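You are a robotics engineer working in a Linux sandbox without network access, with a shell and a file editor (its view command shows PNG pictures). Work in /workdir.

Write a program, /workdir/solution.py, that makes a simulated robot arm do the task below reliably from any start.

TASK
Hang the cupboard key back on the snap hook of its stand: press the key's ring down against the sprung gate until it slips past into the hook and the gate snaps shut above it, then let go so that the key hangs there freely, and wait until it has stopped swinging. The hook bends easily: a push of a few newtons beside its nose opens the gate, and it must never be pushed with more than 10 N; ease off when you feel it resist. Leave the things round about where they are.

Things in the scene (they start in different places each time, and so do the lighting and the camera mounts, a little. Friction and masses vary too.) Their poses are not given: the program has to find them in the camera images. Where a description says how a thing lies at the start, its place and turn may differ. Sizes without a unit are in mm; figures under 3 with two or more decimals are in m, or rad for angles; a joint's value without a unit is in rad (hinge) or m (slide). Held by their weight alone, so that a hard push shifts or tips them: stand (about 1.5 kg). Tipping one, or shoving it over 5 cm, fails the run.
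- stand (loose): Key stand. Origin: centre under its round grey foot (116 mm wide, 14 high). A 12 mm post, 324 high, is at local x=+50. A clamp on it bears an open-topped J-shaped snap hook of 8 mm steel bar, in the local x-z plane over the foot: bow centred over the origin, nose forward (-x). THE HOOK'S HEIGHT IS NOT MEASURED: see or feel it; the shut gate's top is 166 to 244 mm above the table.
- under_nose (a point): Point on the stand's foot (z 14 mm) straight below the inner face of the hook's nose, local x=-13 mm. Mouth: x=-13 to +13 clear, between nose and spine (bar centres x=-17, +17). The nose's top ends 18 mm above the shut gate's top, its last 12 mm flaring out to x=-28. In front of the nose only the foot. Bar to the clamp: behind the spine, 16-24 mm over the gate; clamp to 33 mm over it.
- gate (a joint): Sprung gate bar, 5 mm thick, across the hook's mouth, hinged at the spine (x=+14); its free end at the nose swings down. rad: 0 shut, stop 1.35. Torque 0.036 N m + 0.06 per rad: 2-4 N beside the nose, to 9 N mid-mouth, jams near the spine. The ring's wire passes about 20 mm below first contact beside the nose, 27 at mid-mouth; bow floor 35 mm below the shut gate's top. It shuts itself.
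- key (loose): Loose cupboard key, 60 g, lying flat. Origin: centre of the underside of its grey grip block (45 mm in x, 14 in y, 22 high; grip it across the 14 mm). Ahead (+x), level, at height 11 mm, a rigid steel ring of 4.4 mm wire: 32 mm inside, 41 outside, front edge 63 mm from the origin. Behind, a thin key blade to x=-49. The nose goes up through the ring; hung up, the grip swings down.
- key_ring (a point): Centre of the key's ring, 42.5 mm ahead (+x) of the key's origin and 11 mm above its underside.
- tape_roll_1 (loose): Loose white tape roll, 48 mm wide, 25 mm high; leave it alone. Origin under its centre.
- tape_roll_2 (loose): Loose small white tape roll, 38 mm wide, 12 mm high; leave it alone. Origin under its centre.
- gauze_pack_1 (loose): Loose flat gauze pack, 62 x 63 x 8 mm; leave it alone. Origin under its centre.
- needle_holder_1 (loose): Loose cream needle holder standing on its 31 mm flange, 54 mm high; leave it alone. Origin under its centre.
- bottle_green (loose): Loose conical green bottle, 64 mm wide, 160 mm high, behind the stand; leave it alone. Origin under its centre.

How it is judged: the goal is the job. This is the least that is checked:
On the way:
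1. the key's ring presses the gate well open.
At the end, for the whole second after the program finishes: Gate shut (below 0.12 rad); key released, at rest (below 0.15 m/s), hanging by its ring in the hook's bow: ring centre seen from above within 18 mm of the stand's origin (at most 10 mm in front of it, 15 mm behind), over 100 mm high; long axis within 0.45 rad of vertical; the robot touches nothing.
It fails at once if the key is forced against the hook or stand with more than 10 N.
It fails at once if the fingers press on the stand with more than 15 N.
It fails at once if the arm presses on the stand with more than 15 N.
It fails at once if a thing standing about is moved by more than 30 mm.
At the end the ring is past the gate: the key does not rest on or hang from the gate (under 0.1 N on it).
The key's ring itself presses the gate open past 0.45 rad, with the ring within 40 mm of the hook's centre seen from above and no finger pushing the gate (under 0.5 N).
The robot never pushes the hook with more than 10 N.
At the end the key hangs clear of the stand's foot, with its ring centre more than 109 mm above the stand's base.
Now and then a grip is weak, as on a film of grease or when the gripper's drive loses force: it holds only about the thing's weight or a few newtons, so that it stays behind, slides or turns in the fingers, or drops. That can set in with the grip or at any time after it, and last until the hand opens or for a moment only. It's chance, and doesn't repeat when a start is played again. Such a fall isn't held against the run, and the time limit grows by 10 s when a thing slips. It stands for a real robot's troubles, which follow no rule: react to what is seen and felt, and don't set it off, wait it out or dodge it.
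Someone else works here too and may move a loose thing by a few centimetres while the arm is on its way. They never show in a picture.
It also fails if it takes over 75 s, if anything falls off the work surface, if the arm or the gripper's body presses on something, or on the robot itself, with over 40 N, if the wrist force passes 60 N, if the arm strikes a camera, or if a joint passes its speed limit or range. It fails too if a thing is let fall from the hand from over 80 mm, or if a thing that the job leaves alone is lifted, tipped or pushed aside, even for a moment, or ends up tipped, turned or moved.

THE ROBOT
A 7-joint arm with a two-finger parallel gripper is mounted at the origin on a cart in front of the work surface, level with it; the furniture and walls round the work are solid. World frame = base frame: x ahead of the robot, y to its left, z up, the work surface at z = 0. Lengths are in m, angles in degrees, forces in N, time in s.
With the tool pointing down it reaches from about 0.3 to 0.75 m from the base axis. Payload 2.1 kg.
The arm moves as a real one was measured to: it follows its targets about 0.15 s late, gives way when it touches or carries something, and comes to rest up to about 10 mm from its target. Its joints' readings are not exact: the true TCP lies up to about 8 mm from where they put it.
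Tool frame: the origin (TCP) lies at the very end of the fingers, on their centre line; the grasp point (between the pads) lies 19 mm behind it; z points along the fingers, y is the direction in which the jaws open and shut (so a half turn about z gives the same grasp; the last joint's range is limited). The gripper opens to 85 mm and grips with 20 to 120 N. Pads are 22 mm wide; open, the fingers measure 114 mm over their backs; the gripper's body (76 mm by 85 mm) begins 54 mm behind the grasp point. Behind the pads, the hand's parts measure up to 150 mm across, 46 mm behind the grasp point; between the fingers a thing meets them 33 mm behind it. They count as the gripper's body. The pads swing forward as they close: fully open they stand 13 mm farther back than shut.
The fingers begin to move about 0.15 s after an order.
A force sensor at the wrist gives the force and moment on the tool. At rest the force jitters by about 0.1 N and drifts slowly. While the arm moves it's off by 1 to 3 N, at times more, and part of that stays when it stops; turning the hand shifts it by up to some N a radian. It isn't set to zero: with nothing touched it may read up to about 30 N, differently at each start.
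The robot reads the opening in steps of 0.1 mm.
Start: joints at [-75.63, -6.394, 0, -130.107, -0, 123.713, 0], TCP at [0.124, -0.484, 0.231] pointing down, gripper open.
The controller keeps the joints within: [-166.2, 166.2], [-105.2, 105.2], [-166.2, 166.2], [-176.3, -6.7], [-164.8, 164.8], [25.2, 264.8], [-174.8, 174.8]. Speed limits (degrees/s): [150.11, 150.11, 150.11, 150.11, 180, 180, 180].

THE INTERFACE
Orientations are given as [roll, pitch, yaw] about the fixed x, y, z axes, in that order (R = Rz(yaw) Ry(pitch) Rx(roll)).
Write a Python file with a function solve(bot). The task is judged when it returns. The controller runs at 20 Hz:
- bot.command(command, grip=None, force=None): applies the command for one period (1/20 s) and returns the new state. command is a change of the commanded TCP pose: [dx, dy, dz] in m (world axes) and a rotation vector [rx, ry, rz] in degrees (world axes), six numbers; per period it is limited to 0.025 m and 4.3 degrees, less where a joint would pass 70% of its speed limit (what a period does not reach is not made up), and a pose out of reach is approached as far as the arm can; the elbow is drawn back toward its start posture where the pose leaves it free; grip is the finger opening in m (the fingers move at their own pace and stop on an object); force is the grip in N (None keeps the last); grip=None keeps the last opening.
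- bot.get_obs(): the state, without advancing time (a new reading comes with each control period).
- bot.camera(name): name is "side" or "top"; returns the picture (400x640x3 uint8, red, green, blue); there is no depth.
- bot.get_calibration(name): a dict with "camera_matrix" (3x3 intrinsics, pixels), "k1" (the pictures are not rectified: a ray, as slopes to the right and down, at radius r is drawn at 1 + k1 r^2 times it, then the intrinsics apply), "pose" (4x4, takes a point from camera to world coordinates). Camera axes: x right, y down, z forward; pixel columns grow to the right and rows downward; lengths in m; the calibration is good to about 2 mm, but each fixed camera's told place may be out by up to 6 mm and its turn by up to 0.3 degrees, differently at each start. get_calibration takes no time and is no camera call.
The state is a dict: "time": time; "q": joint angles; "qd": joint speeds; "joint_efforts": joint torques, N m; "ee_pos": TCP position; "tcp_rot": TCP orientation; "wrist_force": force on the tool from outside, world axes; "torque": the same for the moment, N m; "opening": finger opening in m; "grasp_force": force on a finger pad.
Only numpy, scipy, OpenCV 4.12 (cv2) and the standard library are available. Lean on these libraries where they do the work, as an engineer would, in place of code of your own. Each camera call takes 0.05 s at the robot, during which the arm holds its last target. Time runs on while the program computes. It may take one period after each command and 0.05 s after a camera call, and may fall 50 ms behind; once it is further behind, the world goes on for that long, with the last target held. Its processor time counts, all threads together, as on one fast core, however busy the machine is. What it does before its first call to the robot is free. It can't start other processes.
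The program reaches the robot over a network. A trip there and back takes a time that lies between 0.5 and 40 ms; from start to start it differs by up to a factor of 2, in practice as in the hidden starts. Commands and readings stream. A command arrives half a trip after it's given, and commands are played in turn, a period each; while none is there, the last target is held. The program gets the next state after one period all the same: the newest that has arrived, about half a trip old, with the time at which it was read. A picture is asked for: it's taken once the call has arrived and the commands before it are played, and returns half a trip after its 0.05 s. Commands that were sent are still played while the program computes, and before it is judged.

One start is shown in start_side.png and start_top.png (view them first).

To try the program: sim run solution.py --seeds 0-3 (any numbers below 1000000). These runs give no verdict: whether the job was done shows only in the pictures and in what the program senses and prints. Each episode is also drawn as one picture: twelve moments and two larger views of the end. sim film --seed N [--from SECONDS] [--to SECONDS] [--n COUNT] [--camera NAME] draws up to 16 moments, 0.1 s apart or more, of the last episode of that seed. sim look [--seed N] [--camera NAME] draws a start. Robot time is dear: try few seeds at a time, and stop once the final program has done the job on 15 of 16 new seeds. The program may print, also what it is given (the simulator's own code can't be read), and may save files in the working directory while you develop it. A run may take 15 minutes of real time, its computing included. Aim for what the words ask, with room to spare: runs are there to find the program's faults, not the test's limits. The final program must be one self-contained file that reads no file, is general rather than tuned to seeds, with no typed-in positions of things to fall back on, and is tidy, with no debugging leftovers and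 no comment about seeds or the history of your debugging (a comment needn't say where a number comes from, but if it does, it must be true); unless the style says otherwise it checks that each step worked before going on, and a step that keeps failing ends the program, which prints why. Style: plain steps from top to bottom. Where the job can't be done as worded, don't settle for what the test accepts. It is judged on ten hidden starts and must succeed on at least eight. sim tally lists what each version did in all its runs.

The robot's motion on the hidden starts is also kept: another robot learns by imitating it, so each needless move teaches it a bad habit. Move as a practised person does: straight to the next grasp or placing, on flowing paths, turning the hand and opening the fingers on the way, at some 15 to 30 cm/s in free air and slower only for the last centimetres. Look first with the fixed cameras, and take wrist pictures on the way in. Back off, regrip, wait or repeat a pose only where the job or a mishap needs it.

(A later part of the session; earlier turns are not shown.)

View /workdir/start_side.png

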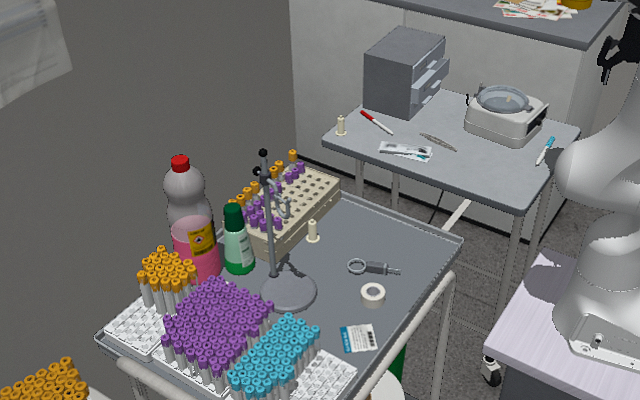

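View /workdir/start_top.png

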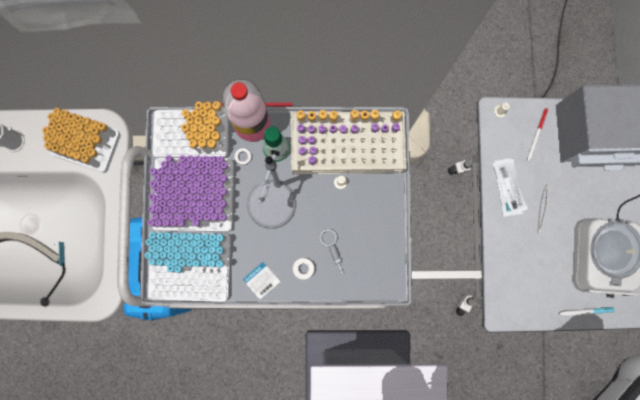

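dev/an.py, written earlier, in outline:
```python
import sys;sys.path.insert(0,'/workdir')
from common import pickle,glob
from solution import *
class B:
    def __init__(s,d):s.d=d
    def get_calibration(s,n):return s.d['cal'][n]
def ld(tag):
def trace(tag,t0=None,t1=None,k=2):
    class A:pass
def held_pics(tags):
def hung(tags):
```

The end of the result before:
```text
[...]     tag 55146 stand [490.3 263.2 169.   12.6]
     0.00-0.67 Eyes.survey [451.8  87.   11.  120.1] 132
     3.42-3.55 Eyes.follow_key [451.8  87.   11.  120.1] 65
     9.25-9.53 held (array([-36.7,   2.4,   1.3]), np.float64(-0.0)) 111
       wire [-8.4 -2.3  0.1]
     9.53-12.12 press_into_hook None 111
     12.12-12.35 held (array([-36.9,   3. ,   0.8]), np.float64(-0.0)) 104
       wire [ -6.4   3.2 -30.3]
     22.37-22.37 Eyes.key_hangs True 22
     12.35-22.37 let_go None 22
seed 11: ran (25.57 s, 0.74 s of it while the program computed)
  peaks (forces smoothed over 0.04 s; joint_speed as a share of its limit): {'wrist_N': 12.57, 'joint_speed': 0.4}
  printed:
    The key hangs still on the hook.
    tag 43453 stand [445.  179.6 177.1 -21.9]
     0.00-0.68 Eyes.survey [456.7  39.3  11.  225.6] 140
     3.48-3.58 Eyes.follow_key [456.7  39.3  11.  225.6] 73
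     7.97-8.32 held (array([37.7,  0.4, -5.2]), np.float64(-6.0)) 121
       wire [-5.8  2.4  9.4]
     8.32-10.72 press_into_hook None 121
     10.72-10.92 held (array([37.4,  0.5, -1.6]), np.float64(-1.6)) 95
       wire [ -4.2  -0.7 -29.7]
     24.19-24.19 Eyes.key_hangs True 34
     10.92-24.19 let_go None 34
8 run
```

```bash
cd /workdir/dev; python3 -c "
from an import *
T=[68115,42535,50315,67245,41406,40136,55146,43453];hung(T);[fmax(t) for t in T];trace(68115,4.2,6.3,1);print();trace(67245,4.4,5.9,1);print();trace(42535);print();trace(67245);held_pics([42535,67245,43453,55146])"
```

View /workdir/pics/k.png

View /workdir/pics/z.png

```text
Traceback (most recent call last):
  File "<string>", line 3, in <module>
    T=[68115,42535,50315,67245,41406,40136,55146,43453];hung(T);[fmax(t) for t in T];trace(68115,4.2,6.3,1);print();trace(67245,4.4,5.9,1);print();trace(42535);print();trace(67245);held_pics([42535,67245,43453,55146])
                                                                 ~~~~^^^
  File "/workdir/dev/an.py", line 46, in fmax
    m=np.where((t>a+(2.5 if n=='pick_up' else 0))&(t<=b))[0];i=m[np.linalg.norm(F[m],axis=1).argmax()];out.append('%s %.1fN@%.2f z%.0f'%(n[:5],np.linalg.norm(F[i]),t[i],d['log'][i][0]['ee_pos'][2]*1e3))
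                                                                 ~~~~~~~~~~~~~~~~~~~~~~~~~~~~~~~~~~^^
ValueError: attempt to get argmax of an empty sequence
```

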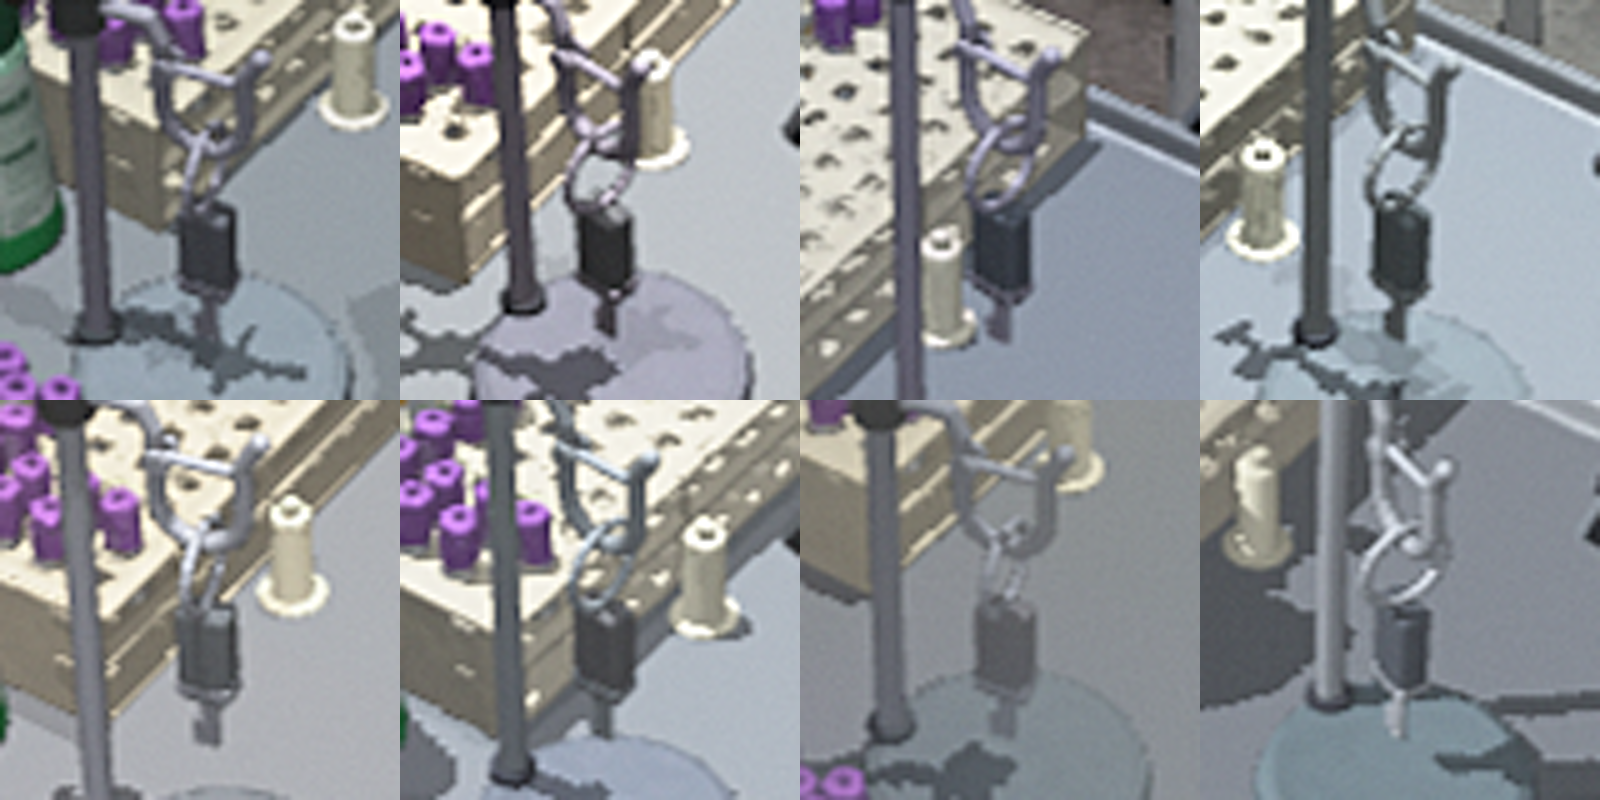

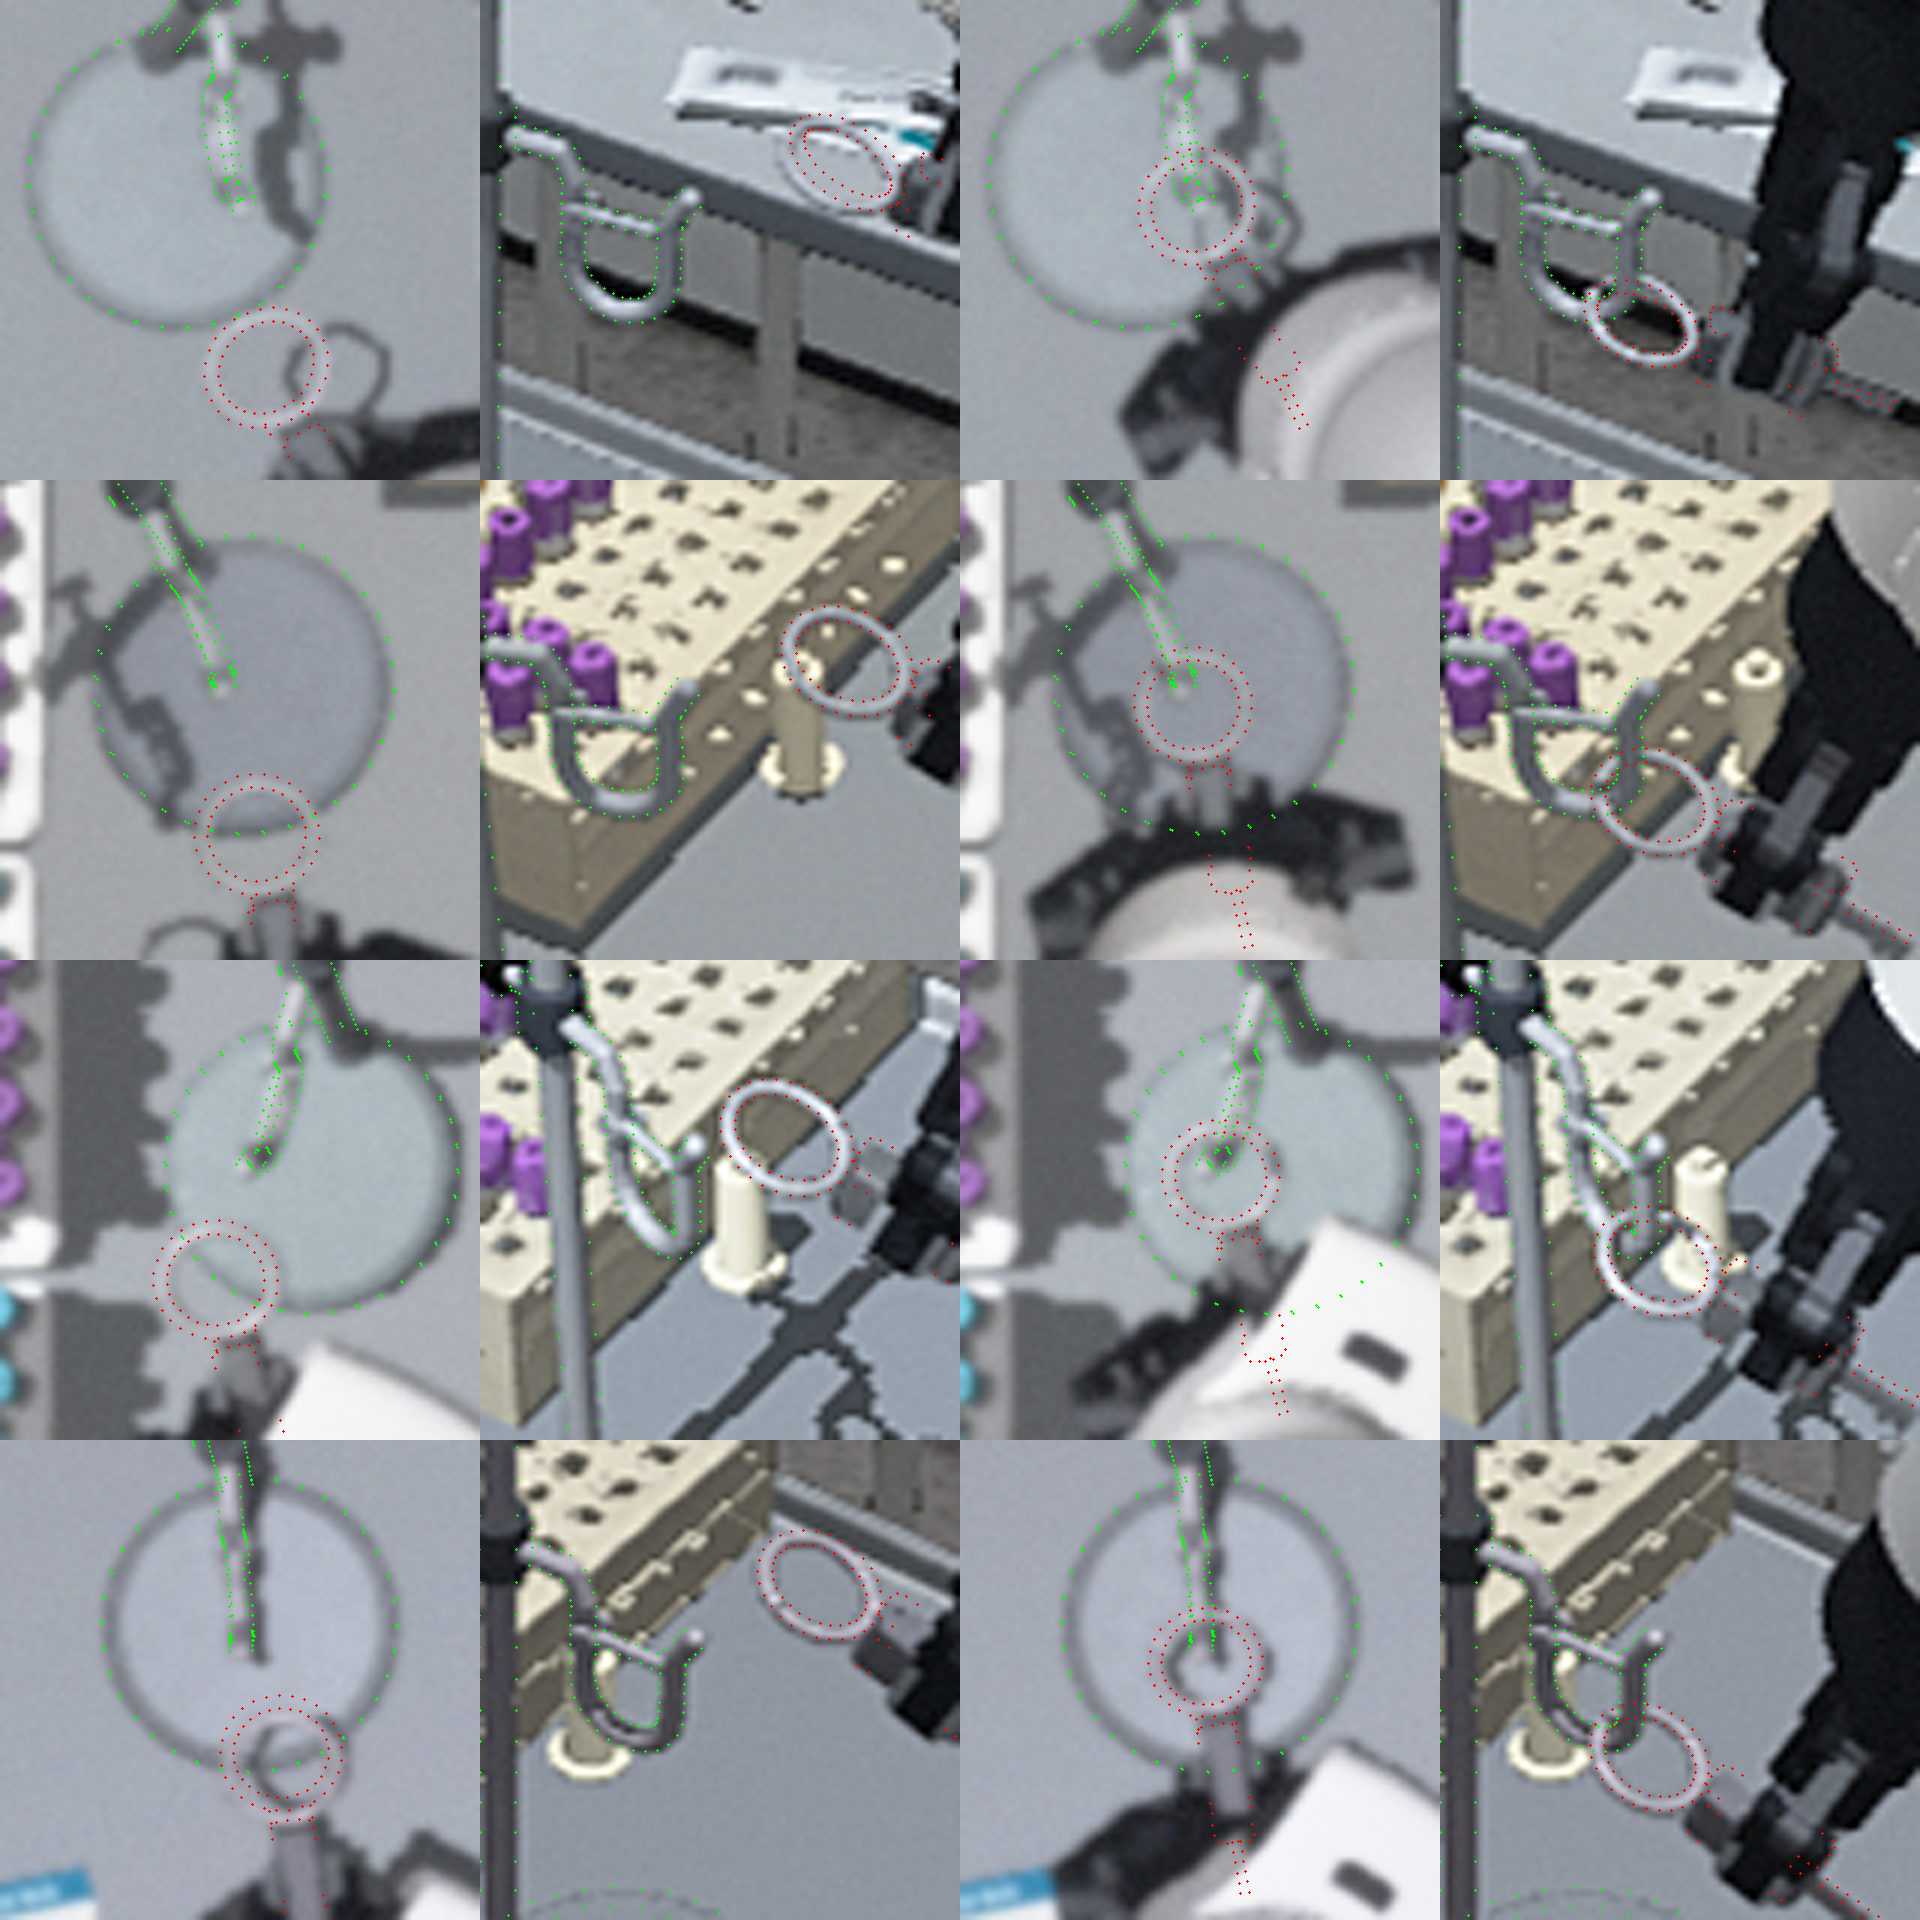

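```bash
cd /workdir/dev; sed -i "s/(t>a+(2.5 if n=='pick_up' else 0))/(t>(b-1.7 if n=='pick_up' else a))/" an.py; python3 -c "
from an import *
T=[68115,42535,50315,67245,41406,40136,55146,43453];[fmax(t) for t in T];trace(68115,4.2,6.0,1);print();trace(67245,4.6,5.9,1);print();trace(42535,7,10.2,1);print();trace(67245,9.2,12)"
```

```text
68115 ['pick_ 3.7N@4.28 z21', 'pick_ 46.1N@7.87 z2', 'carry 9.9N@8.17 z9', 'press 3.4N@12.91 z112'] q4 -158.0 q7 64.0 q5 52.0
42535 ['pick_ 2.7N@4.85 z4', 'carry 9.4N@5.20 z10', 'press 3.3N@9.17 z134'] q4 -161.0 q7 60.0 q5 52.0
50315 ['pick_ 3.1N@4.09 z20', 'carry 7.9N@4.99 z9', 'press 3.8N@9.41 z194'] q4 -164.0 q7 21.0 q5 11.0
67245 ['pick_ 53.7N@5.17 z2', 'carry 21.7N@5.58 z14', 'press 3.7N@10.57 z164'] q4 -170.0 q7 131.0 q5 45.0
41406 ['pick_ 2.5N@4.23 z19', 'carry 11.5N@5.18 z9', 'press 3.1N@9.09 z201'] q4 -158.0 q7 53.0 q5 18.0
40136 ['pick_ 7.8N@5.42 z7', 'carry 3.6N@5.58 z7', 'press 3.4N@9.63 z161'] q4 -157.0 q7 45.0 q5 31.0
55146 ['pick_ 3.6N@5.05 z11', 'carry 14.1N@5.20 z10', 'press 4.4N@11.62 z128'] q4 -162.0 q7 140.0 q5 55.0
43453 ['pick_ 16.9N@4.92 z3', 'carry 7.1N@5.33 z10', 'press 2.9N@10.07 z145'] q4 -168.0 q7 147.0 q5 23.0
4.23 wire [ -44.3 -207.8 -145.1] F [-1.3 -0.8 -2.7] err [-4.1 -0.3 -4.9] trim [ 7.7  2.7 -4.8] z 25.1 op 44.0 0 [-139.   63.]
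4.28 wire [ -42.9 -208.  -149.7] F [-1.4 -0.5 -3.4] err [-2.7 -0.2 -6.9] trim [ 8.3  2.8 -3.2] z 20.6 op 44.0 0 [-138.   63.]
4.33 wire [ -40.5 -208.3 -151. ] F [-1.3 -0.4 -2.6] err [-0.3  0.1 -5.7] trim [ 8.7  2.8 -1.3] z 19.3 op 44.0 0 [-138.   63.]
4.38 wire [ -36.9 -208.5 -149.2] F [-1.5 -0.5 -0.9] err [ 3.3  0.7 -1.8] trim [8.7 2.8 0.4] z 20.7 op 44.0 0 [-138.   63.]
4.43 wire [ -32.7 -208.3 -146.3] F [-0.4 -1.  -0.3] err [7.3 1.8 3.2] trim [8.2 2.6 1.5] z 23.2 op 44.0 0 [-137.   63.]
4.48 wire [ -30.  -208.  -144.2] F [-0.1 -0.   0. ] err [9.8 2.7 7.6] trim [7.1 2.4 1.8] z 25.1 op 44.0 0 [-137.   63.]
4.53 wire [ -29.9 -207.6 -143.8] F [-0.   0.   0.6] err [ 9.8  3.  10.4] trim [5.5 1.9 1.3] z 25.4 op 44.0 0 [-137.   63.]
4.58 wire [ -32.3 -207.5 -145.5] F [ 0.4  0.7 -0. ] err [ 7.4  2.6 11.3] trim [3.9 1.4 0.4] z 23.8 op 44.0 0 [-137.   63.]
4.63 wire [ -37.2 -207.7 -149.1] F [ 0.5 -0.   0.4] err [ 2.7  1.2 10.5] trim [ 2.8  1.  -0.6] z 20.5 op 44.0 0 [-138.   63.]
4.68 wire [ -42.8 -208.1 -153.6] F [-0.8 -0.5 -0.3] err [-2.7 -0.5  8.1] trim [ 2.3  0.8 -1.5] z 16.2 op 44.0 0 [-139.   63.]
4.73 wire [ -47.5 -208.5 -158.4] F [-1.5 -0.8 -0.5] err [-7.1 -1.9  4. ] trim [ 2.8  0.9 -2.1] z 11.5 op 44.0 0 [-139.   63.]
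4.78 wire [ -50.  -208.8 -162.6] F [-2.7 -0.8 -0.3] err [-9.5 -2.7 -0.2] trim [ 4.1  1.3 -2.2] z 7.3 op 44.0 0 [-140.   63.]
4.83 wire [ -49.7 -209.  -165.3] F [-1.7 -0.3 -0.7] err [-9.  -2.8 -2.9] trim [ 5.9  1.8 -1.8] z 4.6 op 44.0 0 [-140.   64.]
4.88 wire [ -46.8 -208.9 -166. ] F [-2.  -0.2 -1.4] err [-6.3 -2.1 -3.8] trim [ 7.6  2.3 -0.9] z 3.7 op 41.6 0 [-139.   64.]
4.93 wire [ -41.7 -208.8 -164.7] F [-2.2 -0.2 -1.8] err [-1.4 -0.8 -2.8] trim [8.9 2.7 0. ] z 4.7 op 34.4 0 [-139.   64.]
4.98 wire [ -35.1 -208.4 -161.6] F [-1.1  0.  -0.9] err [ 4.9  1.  -0.2] trim [9.2 2.9 0.7] z 7.3 op 27.0 0 [-138.   64.]
5.03 wire [ -29.4 -208.2 -158.3] F [-0.8  0.  -0.1] err [10.4  2.6  2.7] trim [8.2 2.7 0.8] z 10.2 op 19.4 0 [-137.   64.]
5.08 wire [ -26.4 -207.8 -156.5] F [1.8 0.8 0.5] err [13.3  3.5  4.2] trim [6.1 2.2 0.3] z 11.7 op 12.5 53 [-137.   64.]
5.13 wire [ -26.8 -207.7 -156.8] F [ 1.6  1.  10.1] err [12.8  3.5  3.9] trim [ 3.4  1.5 -0.5] z 11.4 op 11.7 82 [-137.   64.]
5.18 wire [ -27.8 -208.1 -156.9] F [ 2.6  0.6 10.8] err [11.9  2.9  2.3] trim [ 0.8  0.7 -1.4] z 11.3 op 11.7 82 [-137.   64.]
5.23 wire [ -29.9 -208.6 -156.9] F [ 3.   0.1 11.9] err [10.1  1.9 -0.8] trim [-1.6  0.  -2.1] z 11.2 op 11.7 82 [-138.   64.]
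5.28 wire [ -33.8 -209.5 -157.3] F [1.5 0.2 9.9] err [ 6.6  0.  -5.5] trim [-3.5 -0.4 -2.6] z 11.0 op 11.7 83 [-138.   64.]
5.33 wire [ -38.9 -210.3 -157.8] F [-0.8 -1.   1.6] err [  2.1  -2.1 -11.9] trim [-4.6 -0.4 -2.6] z 10.6 op 13.2 36 [-139.   64.]
5.38 wire [ -44.5 -210.5 -158.8] F [-2.1 -0.5 -0.5] err [ -2.8  -4.1 -20. ] trim [-4.9 -0.2 -2. ] z 9.9 op 13.8 9 [-140.   64.]
5.43 wire [ -48.1 -209.9 -158.3] F [-3.  -0.2 -2.9] err [ -5.7  -5.4 -28.3] trim [-4.6  0.2 -1. ] z 10.5 op 13.8 5 [-140.   63.]
5.48 wire [ -47.4 -209.1 -154.5] F [-2.7 -1.1 -3.7] err [ -4.1  -6.1 -34.9] trim [-4.   0.5  0.2] z 14.2 op 13.8 5 [-141.   63.]
5.53 wire [ -43.2 -207.9 -146.5] F [-1.7 -0.5 -4.3] err [  1.3  -6.7 -39. ] trim [-3.7  0.8  1.4] z 21.8 op 13.8 5 [-141.   62.]
5.58 wire [ -37.6 -206.1 -134.8] F [-0.4  0.1 -2.1] err [  8.3  -7.4 -39.4] trim [-3.6  1.   2.3] z 33.1 op 13.8 3 [-140.   61.]
5.63 wire [ -32.3 -203.3 -119.9] F [ 0.6 -0.6 -1.4] err [ 15.1  -8.1 -36.5] trim [-3.8  1.1  3. ] z 47.5 op 9.3 0 [-140.   60.]
5.68 wire [ -28.5 -199.2 -103.2] F [ 0.8 -1.3  0.1] err [ 20.5  -8.8 -31.3] trim [-4.1  1.2  3.4] z 63.7 op 1.5 0 [-140.   58.]
5.73 wire [ -27.  -193.6  -86.6] F [ 1.8 -1.9  1.5] err [ 23.5  -9.5 -25.6] trim [-4.4  1.3  3.6] z 79.9 op 0.0 0 [-140.   57.]
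5.78 wire [ -28.1 -186.5  -71.4] F [ 0.3 -1.4  2.3] err [ 20.1  -3.7 -10.9] trim [-4.8  1.3  3.8] z 94.6 op 0.0 0 [-141.   55.]
5.83 wire [ -32.  -179.1  -59.4] F [-0.7 -0.1  2.4] err [14.   1.8  0.6] trim [-5.6  1.3  3.6] z 106.2 op 0.0 0 [-142.   53.]
5.88 wire [ -38.  -173.8  -52. ] F [-1.9  1.   2. ] err [6.5 4.9 7.7] trim [-6.5  0.8  2.9] z 113.2 op 2.4 0 [-144.   52.]
5.93 wire [ -45.  -171.2  -49.5] F [-1.6  0.8  1.4] err [-1.1  5.4 10. ] trim [-7.1 -0.   1.3] z 115.5 op 9.6 0 [-145.   52.]
5.98 wire [ -52.6 -171.3  -51.4] F [-2.   0.4  1.1] err [-8.7  3.3  8.3] trim [-6.7 -1.1 -0.8] z 113.8 op 17.0 0 [-146.   51.]

4.62 wire [  36.3 -127.  -173.5] F [-1.  -1.6 -1.8] err [-0.6 -0.2 -7. ] trim [ 8.7  1.  -1.6] z 18.0 op 44.0 0 [-135.   25.]
4.67 wire [  39.9 -126.4 -172.1] F [-0.9 -2.2 -0.4] err [ 3.  -0.3 -3. ] trim [8.8 1.  0.3] z 19.5 op 44.0 0 [-134.   25.]
4.72 wire [  44.1 -125.  -169.5] F [ 0.6 -1.5  0.6] err [7.4 0.1 2.4] trim [8.3 1.  1.6] z 22.4 op 44.0 0 [-134.   25.]
4.78 wire [  47.1 -123.6 -167.1] F [ 0.5 -0.6  0.8] err [10.7  0.9  7.6] trim [7.1 1.  2. ] z 25.1 op 44.0 0 [-134.   25.]
4.83 wire [  47.8 -122.9 -166. ] F [ 0.1 -0.9  1.3] err [11.6  1.5 11.3] trim [5.4 0.9 1.6] z 26.3 op 44.0 0 [-134.   25.]
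4.88 wire [  46.1 -123.  -166.9] F [ 0.8 -0.7  1.1] err [ 9.9  1.9 12.8] trim [3.6 0.6 0.6] z 25.3 op 44.0 0 [-134.   25.]
4.92 wire [  41.4 -124.3 -169.8] F [ 0.6 -1.   1.2] err [ 5.   1.7 12.1] trim [ 2.   0.3 -0.7] z 22.1 op 44.0 0 [-134.   25.]
4.97 wire [  35.5 -126.4 -174.2] F [ 0.3 -0.4  1.3] err [-1.2  1.   9.5] trim [ 1.2  0.  -1.9] z 17.6 op 44.0 0 [-135.   25.]
5.03 wire [  30.  -128.5 -179.4] F [-0.9 -0.8  0.5] err [-7.   0.   4.8] trim [ 1.4 -0.1 -2.7] z 12.3 op 44.0 0 [-136.   25.]
5.08 wire [  26.5 -130.2 -184.4] F [-1.8 -0.9 -0.2] err [-10.9  -0.9  -0.3] trim [ 2.6 -0.1 -3. ] z 7.2 op 44.0 0 [-136.   25.]
5.12 wire [  25.8 -131.  -188.2] F [-1.2 -1.4 -1. ] err [-11.7  -1.6  -4.1] trim [ 4.7  0.1 -2.5] z 3.4 op 44.0 0 [-137.   25.]
5.17 wire [  27.3 -130.8 -189.6] F [-27.6   0.8  46.1] err [-10.2  -1.8  -5.5] trim [ 7.   0.4 -1.4] z 2.0 op 43.0 26 [-136.   25.]
5.22 wire [  31.6 -128.4 -187. ] F [-1.6 -1.3 -0.7] err [-5.5 -0.3 -2.6] trim [ 9.   0.7 -0.1] z 4.9 op 35.8 0 [-136.   25.]
5.28 wire [  39.  -125.6 -183.6] F [-0.2 -1.7 -0.7] err [2.3 0.8 1.2] trim [10.1  0.8  0.5] z 8.7 op 28.2 0 [-135.   25.]
5.33 wire [  46.5 -123.3 -179.9] F [-0.2 -1.3  0.2] err [10.1  1.5  5.2] trim [9.7 0.6 0.4] z 12.7 op 20.7 0 [-134.   25.]
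5.38 wire [  51.5 -122.2 -177.3] F [1.4 2.5 0.5] err [15.3  1.5  8.1] trim [ 7.7  0.3 -0.6] z 15.6 op 13.3 16 [-134.   25.]
5.42 wire [  52.6 -122.4 -177. ] F [ 1.2 -0.4  0.8] err [16.2  1.1  8.5] trim [ 4.6  0.  -2.2] z 16.0 op 11.6 80 [-134.   25.]
5.47 wire [  50.6 -123.9 -178.4] F [ 2.9  2.  19.3] err [14. -0.  7.] trim [ 1.3 -0.2 -3.9] z 14.5 op 11.6 83 [-134.   25.]
5.53 wire [  50.1 -124.4 -178.5] F [ 5.   1.8 18.9] err [13.3 -0.4  5.5] trim [-1.4 -0.1 -5. ] z 14.5 op 11.6 82 [-134.   25.]
5.58 wire [  49.2 -125.  -178.6] F [ 5.7  1.8 20.9] err [12.4 -0.9  2.4] trim [-4.   0.1 -6.1] z 14.4 op 11.6 83 [-134.   25.]
5.62 wire [  47.9 -125.7 -178.5] F [ 5.9  0.2 18.3] err [11.1 -1.4 -1.9] trim [-6.3  0.3 -6.7] z 14.6 op 11.6 82 [-135.   25.]
5.67 wire [  45.  -126.6 -178.3] F [ 5.  -0.9 14.4] err [ 8.3 -2.  -7.7] trim [-8.   0.5 -6.9] z 14.8 op 11.6 82 [-135.   25.]
5.72 wire [  41.  -127.3 -178. ] F [ 2.8 -1.1  9.4] err [  4.9  -2.5 -14.9] trim [-9.1  0.8 -6.7] z 15.0 op 11.6 81 [-136.   25.]
5.78 wire [  36.6 -127.7 -177.5] F [ 0.2 -1.5  2.6] err [  1.4  -2.9 -23.5] trim [-9.5  1.  -6. ] z 15.4 op 11.6 80 [-137.   25.]
5.83 wire [  32.1 -127.8 -176.6] F [-1.8 -2.1 -1.6] err [ -1.5  -3.3 -33. ] trim [-9.5  1.  -5.2] z 16.2 op 11.6 80 [-137.   25.]
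5.88 wire [  29.3 -127.8 -173.6] F [-1.7 -1.5 -2.6] err [ -2.1  -4.1 -41.7] trim [-9.4  1.1 -4.3] z 19.1 op 11.6 80 [-138.   24.]

7.12 wire [-48.1  -2.5  34.2] F [-0.1  0.2 -1.1] err [ 0.6  2.9 -6.7] trim [3.7 1.8 1.2] z 179.9 op 11.8 81 [-159.   25.]
7.17 wire [-47.8  -2.3  34.5] F [-0.2 -0.  -0.4] err [-0.5  3.1 -6.4] trim [3.6 1.2 2.6] z 180.2 op 11.8 81 [-159.   25.]
7.22 wire [-47.4  -2.2  35. ] F [ 0.6 -0.9 -0.8] err [-3.1  3.3 -5.9] trim [3.4 0.5 3.9] z 180.7 op 11.8 81 [-159.   25.]
7.27 wire [-46.6  -1.9  36.1] F [-0.6  1.1 -1.7] err [-5.2  3.5 -4.8] trim [ 3.5 -0.1  5. ] z 181.7 op 11.8 81 [-159.   25.]
7.32 wire [-44.   -3.2  38.7] F [-0.7  0.8 -0.9] err [-5.7  2.1 -2.2] trim [ 3.7 -0.7  5.9] z 184.1 op 11.8 81 [-159.   25.]
7.37 wire [-40.1  -5.4  42.1] F [ 0.3  0.2 -0.4] err [-5.2 -0.4  1.3] trim [ 3.9 -1.   6.3] z 187.2 op 11.8 81 [-159.   25.]
7.42 wire [-36.1  -7.4  45.1] F [ 0.3 -0.4 -0.3] err [-4.4 -2.8  4.7] trim [ 4.  -0.9  6.2] z 190.1 op 11.8 81 [-159.   25.]
7.47 wire [-32.8  -9.   47.6] F [ 1.4 -1.  -0.2] err [-4.3 -4.6  7.6] trim [ 3.9 -0.3  5.5] z 192.4 op 11.8 81 [-159.   25.]
7.52 wire [-31.   -9.5  48.7] F [ 0.8 -0.6  0.2] err [-5.3 -5.4  9.5] trim [3.7 0.5 4.4] z 193.4 op 11.8 81 [-158.   25.]
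7.57 wire [-30.5  -8.9  47.9] F [ 0.2 -0.5  0.2] err [-7.6 -5.1  9.7] trim [3.7 1.4 3.1] z 192.6 op 11.8 81 [-158.   25.]
7.62 wire [-30.6  -7.9  45.3] F [ 0.1 -1.  -0.3] err [-10.2  -4.3   8.6] trim [4.1 2.3 1.8] z 190.1 op 11.8 81 [-158.   25.]
7.67 wire [-30.3  -6.5  41.6] F [-0.9 -0.3 -0.5] err [-12.4  -3.    6.6] trim [4.9 3.  0.7] z 186.6 op 11.8 81 [-158.   26.]
7.72 wire [-29.   -4.8  37.6] F [-0.4  0.2 -0.7] err [-13.2  -1.7   4.6] trim [5.9 3.5 0. ] z 182.8 op 11.8 81 [-157.   27.]
7.77 wire [-26.4  -3.3  33.9] F [-0.5  0.7 -1. ] err [-12.5  -0.6   3.1] trim [ 7.2  3.7 -0.3] z 179.1 op 11.8 81 [-157.   28.]
7.82 wire [-22.2  -2.3  30.8] F [-0.9  0.2 -1.6] err [-9.9 -0.3  2.5] trim [ 8.4  3.8 -0.3] z 176.1 op 11.8 81 [-156.   29.]
7.87 wire [-16.8  -1.8  28.6] F [-0.  -0.  -1.2] err [-6.  -0.7  3. ] trim [ 9.2  3.8 -0.1] z 173.9 op 11.8 81 [-155.   29.]
7.92 wire [-11.1  -1.8  26.9] F [ 1.6  0.1 -1. ] err [-1.4 -1.5  4.1] trim [9.6 3.9 0.1] z 172.2 op 11.8 81 [-155.   29.]
7.97 wire [-6.2 -1.9 25.1] F [ 1.6  0.3 -0.5] err [ 2.6 -2.4  5.3] trim [9.3 4.1 0.2] z 170.5 op 11.8 81 [-154.   29.]
8.02 wire [-3.1 -1.7 22.9] F [ 1.9  0.5 -0.4] err [ 5.3 -2.8  6.1] trim [8.5 4.4 0.1] z 168.3 op 11.8 81 [-153.   30.]
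8.07 wire [-2.3 -1.4 19.9] F [ 2.  -0.2 -0.2] err [ 6.  -2.6  5.8] trim [7.4 4.8 0. ] z 165.4 op 11.8 81 [-153.   30.]
8.12 wire [-3.3 -0.6 16.4] F [ 1.6 -0.9 -0.9] err [ 5.1 -1.6  2.8] trim [ 6.3  5.2 -0.1] z 162.1 op 11.8 81 [-153.   31.]
8.17 wire [-5.6  0.9 13. ] F [ 0.6 -0.2 -0.9] err [3.  0.2 1. ] trim [5.2 5.4 0.1] z 158.8 op 11.8 81 [-153.   32.]
8.22 wire [-8.4  2.4 10.3] F [ 0.3  0.2 -1.8] err [ 0.4  2.2 -0.2] trim [4.6 5.4 0.6] z 156.1 op 11.8 81 [-154.   33.]
8.27 wire [-10.8   3.4   8.5] F [-0.1  1.  -1.6] err [-1.8  3.6 -0.5] trim [4.4 4.9 1.3] z 154.3 op 11.8 81 [-154.   34.]
8.32 wire [-11.4   3.6   8.1] F [ 1.1 -0.3 -0.7] err [-2.5  4.   0.6] trim [4.6 4.2 2. ] z 153.9 op 11.8 81 [-154.   35.]
8.37 wire [-10.8   3.1   8.4] F [ 0.4  0.4 -0.7] err [-1.9  3.4  2.3] trim [5.  3.5 2.5] z 154.1 op 11.8 81 [-154.   35.]
8.42 wire [-9.7  2.   8.8] F [ 0.1  0.5 -1.3] err [-1.1  2.2  4.1] trim [5.3 2.8 2.7] z 154.4 op 11.8 81 [-154.   35.]
8.47 wire [-8.1  0.1  9.2] F [ 0.5  0.4 -0.5] err [0.1 0.2 5.9] trim [5.4 2.4 2.5] z 154.7 op 11.8 81 [-154.   35.]
8.52 wire [-6.6 -1.9  9.2] F [ 0.1 -0.  -0.5] err [ 1.4 -2.1  7.4] trim [5.4 2.4 2. ] z 154.7 op 11.8 81 [-154.   35.]
8.57 wire [-5.4 -3.5  8.4] F [ 1.   0.4 -0.2] err [ 2.2 -4.   8. ] trim [5.1 2.8 1.2] z 153.7 op 11.8 81 [-154.   35.]
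8.62 wire [-5.1 -4.6  6.5] F [0.6 0.3 0.1] err [ 2.4 -5.2  7.5] trim [4.6 3.5 0.3] z 151.8 op 11.8 81 [-154.   37.]
8.67 wire [-5.7 -4.7  3.6] F [ 1.8 -0.4  1.3] err [ 1.8 -5.2  6. ] trim [ 4.2  4.4 -0.5] z 148.8 op 11.8 81 [-154.   38.]
8.72 wire [-6.8 -3.5  0.7] F [ 1.8 -0.8  2. ] err [ 0.9 -3.8  4.5] trim [ 3.8  5.3 -1.1] z 145.8 op 11.8 81 [-154.   41.]
8.77 wire [-8.8 -1.8 -2.4] F [ 0.8 -0.4  1.8] err [-0.8 -1.8  2.7] trim [ 3.7  6.  -1.4] z 142.5 op 11.8 81 [-154.   43.]
8.82 wire [-10.8  -0.   -5.3] F [-0.7 -0.2  1.5] err [-2.4  0.2  1.2] trim [ 3.8  6.2 -1.4] z 139.5 op 11.8 81 [-154.   45.]
8.87 wire [-11.6   1.2  -7.2] F [ 0.8 -0.6  1.4] err [-3.   1.7  0.9] trim [ 4.3  6.2 -1.1] z 137.7 op 11.8 81 [-154.   47.]
8.92 wire [-11.    1.5  -8.1] F [-1.8 -0.2  1.2] err [-2.4  1.8  1.4] trim [ 4.9  5.8 -0.8] z 136.7 op 11.8 81 [-154.   48.]
8.97 wire [-10.4   1.4  -9. ] F [-2.2  0.   1.1] err [-2.   1.8  2. ] trim [ 5.3  5.4 -0.6] z 135.9 op 11.8 81 [-154.   48.]
9.02 wire [-9.5  1.2 -9.6] F [-2.4  0.2  1.3] err [-1.2  1.4  3.1] trim [ 5.7  5.1 -0.5] z 135.4 op 11.8 81 [-153.   48.]
9.07 wire [-8.4  0.6 -9.9] F [-2.1  0.1  1.6] err [-0.3  0.7  4.2] trim [ 5.9  4.8 -0.5] z 135.0 op 11.8 81 [-153.   48.]
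9.12 wire [ -7.6  -0.1 -10.5] F [-2.1  0.5  2.2] err [ 0.5 -0.2  5.1] trim [ 6.   4.7 -0.8] z 134.4 op 11.8 82 [-153.   48.]
9.17 wire [ -7.1  -0.4 -11.3] F [-1.4  0.4  3. ] err [ 0.9 -0.6  5.7] trim [ 5.9  4.7 -1.3] z 133.5 op 11.8 82 [-153.   49.]
9.22 wire [ -6.8  -0.7 -12.4] F [-1.3  0.   2.6] err [ 1. -1.  6.] trim [ 5.8  4.8 -1.8] z 132.3 op 11.8 82 [-153.   50.]
9.27 wire [ -7.1  -0.9 -14.2] F [-1.4 -0.1  2.8] err [ 0.7 -1.1  5.7] trim [ 5.6  4.9 -2.5] z 130.5 op 11.8 82 [-153.   52.]
9.32 wire [ -7.9  -1.1 -16.7] F [-1.9  0.3  2.1] err [-0.1 -1.2  4.6] trim [ 5.5  5.1 -3. ] z 127.9 op 11.8 81 [-153.   54.]
9.37 wire [ -9.3  -1.5 -20.3] F [-0.5  0.7 -0.5] err [-1.6 -1.4  2.6] trim [ 5.5  5.2 -3.4] z 124.4 op 11.8 81 [-153.   56.]
9.42 wire [-10.   -2.2 -24.1] F [ 0.1  0.7 -1.2] err [-2.6 -2.   0.4] trim [ 5.8  5.5 -3.4] z 120.8 op 11.8 81 [-152.   57.]
9.47 wire [ -8.7  -2.3 -26.1] F [-0.   0.5 -0.8] err [-1.4 -2.1 -0. ] trim [ 6.3  5.8 -3. ] z 118.8 op 11.8 81 [-152.   59.]
9.52 wire [ -6.8  -2.7 -27.8] F [ 0.1 -0.4 -1.1] err [ 0.4 -2.8 -0.2] trim [ 6.6  6.1 -2.5] z 117.1 op 11.8 81 [-152.   60.]
9.57 wire [ -4.9  -2.8 -29.2] F [ 0.3 -0.4 -0.9] err [ 2.2 -3.1 -0.1] trim [ 6.6  6.6 -2. ] z 115.8 op 11.8 81 [-151.   60.]
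9.62 wire [ -3.2  -2.2 -30.1] F [ 0.8 -0.5 -0.3] err [ 3.9 -2.7 -0.8] trim [ 6.2  7.2 -1.5] z 115.0 op 11.8 81 [-151.   60.]
9.67 wire [ -2.3  -0.9 -30.5] F [ 1.1 -0.8  0.8] err [ 4.9 -1.5 -1.2] trim [ 5.4  7.7 -1. ] z 114.6 op 11.8 81 [-151.   60.]
9.72 wire [ -2.2   0.6 -30.2] F [ 1.7 -0.5  0.6] err [ 5.3 -0.1 -1. ] trim [ 4.4  8.1 -0.5] z 114.8 op 11.8 81 [-151.   60.]
9.93 wire [ -3.7   3.6 -29.5] F [ 1.3 -1.7  2.5] err [ 4.4  3.  -0.3] trim [ 3.4  8.1 -0.2] z 115.5 op 11.8 82 [-151.   60.]
9.97 wire [ -3.7   3.6 -29.5] F [ 1.3 -1.7  2.4] err [ 4.4  3.  -0.3] trim [ 2.6  7.5 -0.1] z 115.5 op 11.8 82 [-151.   60.]
10.03 wire [ -3.7   3.5 -29.5] F [ 1.1 -1.4  2.5] err [ 4.4  2.9 -0.3] trim [ 1.7  6.9 -0.1] z 115.5 op 11.8 82 [-151.   60.]
10.07 wire [ -3.7   3.2 -29.6] F [0.8 0.3 0.9] err [ 4.4  2.7 -0.4] trim [ 0.8  6.3 -0. ] z 115.4 op 14.4 0 [-151.   60.]
10.12 wire [ -4.5   2.2 -30.7] F [0.7 0.4 0.4] err [ 3.3  1.8 -1.5] trim [-0.   5.8  0. ] z 114.4 op 21.4 0 [-151.   60.]
10.18 wire [ -6.    1.  -32.4] F [0.1 0.1 0.3] err [ 1.6  0.9 -3. ] trim [-0.7  5.4  0.3] z 112.8 op 28.9 0 [-151.   60.]

9.22 wire [-30.6   2.9  34.3] F [ 0.2  0.4 -0.4] err [ 0.3  2.  -3.7] trim [1.7 3.1 0.8] z 201.5 op 11.6 80 [-166. -128.]
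9.32 wire [-30.4   3.   34.4] F [-0.2  0.4 -0.7] err [-3.8  3.2 -3.8] trim [1.5 2.4 2.5] z 201.6 op 11.6 80 [-166. -128.]
9.43 wire [-28.9   2.9  35.9] F [-0.5  0.4 -0.6] err [-8.1  4.3 -1.7] trim [2.1 1.4 4. ] z 202.9 op 11.6 80 [-166. -129.]
9.53 wire [-25.2   1.4  38.3] F [-0.5  0.7 -0.2] err [-9.8  3.3  3.6] trim [3.5 0.4 4.7] z 205.3 op 11.6 80 [-166. -130.]
9.62 wire [-19.4  -2.5  40.6] F [-0.4  0.7  0.7] err [-8.5 -0.7 10.4] trim [5.1 0.1 3.9] z 207.4 op 11.6 80 [-165. -130.]
9.72 wire [-13.7  -5.4  38.6] F [ 0.2 -0.2  0.6] err [-5.5 -4.2 13.7] trim [6.3 1.  1.5] z 205.1 op 11.6 80 [-165. -131.]
9.82 wire [-9.9 -4.7 30. ] F [ 0.4 -0.6  0.7] err [-2.5 -4.7 10.9] trim [ 7.   2.6 -1.1] z 196.4 op 11.6 80 [-165. -130.]
9.93 wire [-9.  -1.4 16.8] F [ 0.9 -0.6 -0.4] err [-1.3 -2.   3.3] trim [ 7.2  3.8 -2.2] z 183.6 op 11.6 80 [-165. -129.]
10.03 wire [-10.2   2.6   4.9] F [-0.5  1.3 -1.7] err [-1.8  1.9 -5.2] trim [ 7.3  3.9 -0.8] z 172.1 op 11.6 80 [-165. -128.]
10.12 wire [-8.9  4.4  1.9] F [-0.2  0.4 -0.5] err [-0.3  3.4 -5.1] trim [7.7 2.6 2.8] z 169.2 op 11.6 80 [-165. -128.]
10.22 wire [-4.4  4.8  7. ] F [-0.   1.3 -0.6] err [4.2 3.2 2.5] trim [7.2 1.1 5.4] z 173.8 op 11.6 80 [-164. -128.]
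10.32 wire [-1.7  3.3 10.3] F [0.2 0.5 0.4] err [6.6 1.4 8.4] trim [ 5.2 -0.2  5. ] z 176.7 op 11.6 80 [-164. -128.]
10.43 wire [-3.6 -0.7  6.1] F [1.  0.4 0.8] err [ 3.7 -2.   7.6] trim [ 2.9 -0.5  3. ] z 172.9 op 11.6 80 [-165. -128.]
10.53 wire [-9.  -4.  -1.3] F [ 0.3 -0.8  1.7] err [-2.5 -4.2  3.4] trim [2.  0.3 1.9] z 165.6 op 11.6 80 [-166. -127.]
10.62 wire [-10.8  -3.1  -2.9] F [ 0.5 -0.4  1.7] err [-3.9 -3.   4. ] trim [3.1 1.6 1.9] z 163.3 op 11.6 80 [-167. -126.]
10.72 wire [-10.4  -1.2  -3.2] F [-1.4 -0.1  1.8] err [-3.  -1.2  6.4] trim [4.4 2.3 1.3] z 162.7 op 11.6 80 [-166. -125.]
10.82 wire [-8.7  0.1 -4.5] F [-1.   0.4  2.8] err [-1.2 -0.3  7.9] trim [ 5.4  2.4 -0.3] z 161.2 op 11.6 80 [-166. -124.]
10.93 wire [-7.2 -0.2 -8.9] F [-0.3  0.8  2.7] err [ 0.2 -0.9  6.4] trim [ 5.7  2.3 -2.3] z 156.6 op 11.6 80 [-166. -123.]
11.03 wire [ -6.4  -1.4 -15.3] F [-0.6  0.6  3. ] err [ 0.6 -2.1  2.9] trim [ 5.5  2.5 -3.4] z 150.2 op 11.6 80 [-166. -121.]
11.12 wire [ -7.2  -1.7 -22. ] F [-3.2  0.2  0.4] err [-0.4 -2.2 -0.6] trim [ 5.4  3.1 -3.3] z 143.7 op 11.6 80 [-166. -120.]
11.22 wire [ -8.9  -1.2 -27.7] F [-0.7 -0.  -0.9] err [-2.2 -1.2 -2.8] trim [ 5.7  3.7 -1.8] z 138.5 op 11.6 80 [-166. -119.]
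11.32 wire [ -8.    0.1 -28.4] F [-0.  -0.1 -0.6] err [-1.1 -0.1 -0.4] trim [6.5 3.9 0.2] z 137.9 op 11.6 80 [-166. -119.]
11.43 wire [ -5.4   1.4 -26. ] F [ 0.2  0.4 -0.1] err [1.7 0.7 4.8] trim [6.6 3.6 0.9] z 140.1 op 11.6 80 [-165. -119.]
11.53 wire [ -4.    0.2 -25.9] F [0.2 0.1 0.3] err [ 2.7 -0.7  7.8] trim [ 5.8  3.4 -0.2] z 140.0 op 11.6 80 [-165. -119.]
11.62 wire [ -4.3  -1.7 -30. ] F [0.1 0.2 0.7] err [ 2.1 -2.5  3.6] trim [ 4.7  3.8 -2. ] z 135.9 op 11.6 80 [-165. -117.]
11.90 wire [ -4.3   0.2 -34.5] F [ 1.4 -0.4  3.5] err [ 2.7 -0.4 -1.4] trim [ 4.2  4.7 -2.5] z 130.8 op 11.6 80 [-165. -114.]
12.00 wire [ -4.3   0.7 -34.3] F [ 0.6 -0.2  2.5] err [ 2.8  0.1 -1.3] trim [ 3.2  4.8 -2.1] z 131.0 op 11.6 80 [-165. -114.]
```

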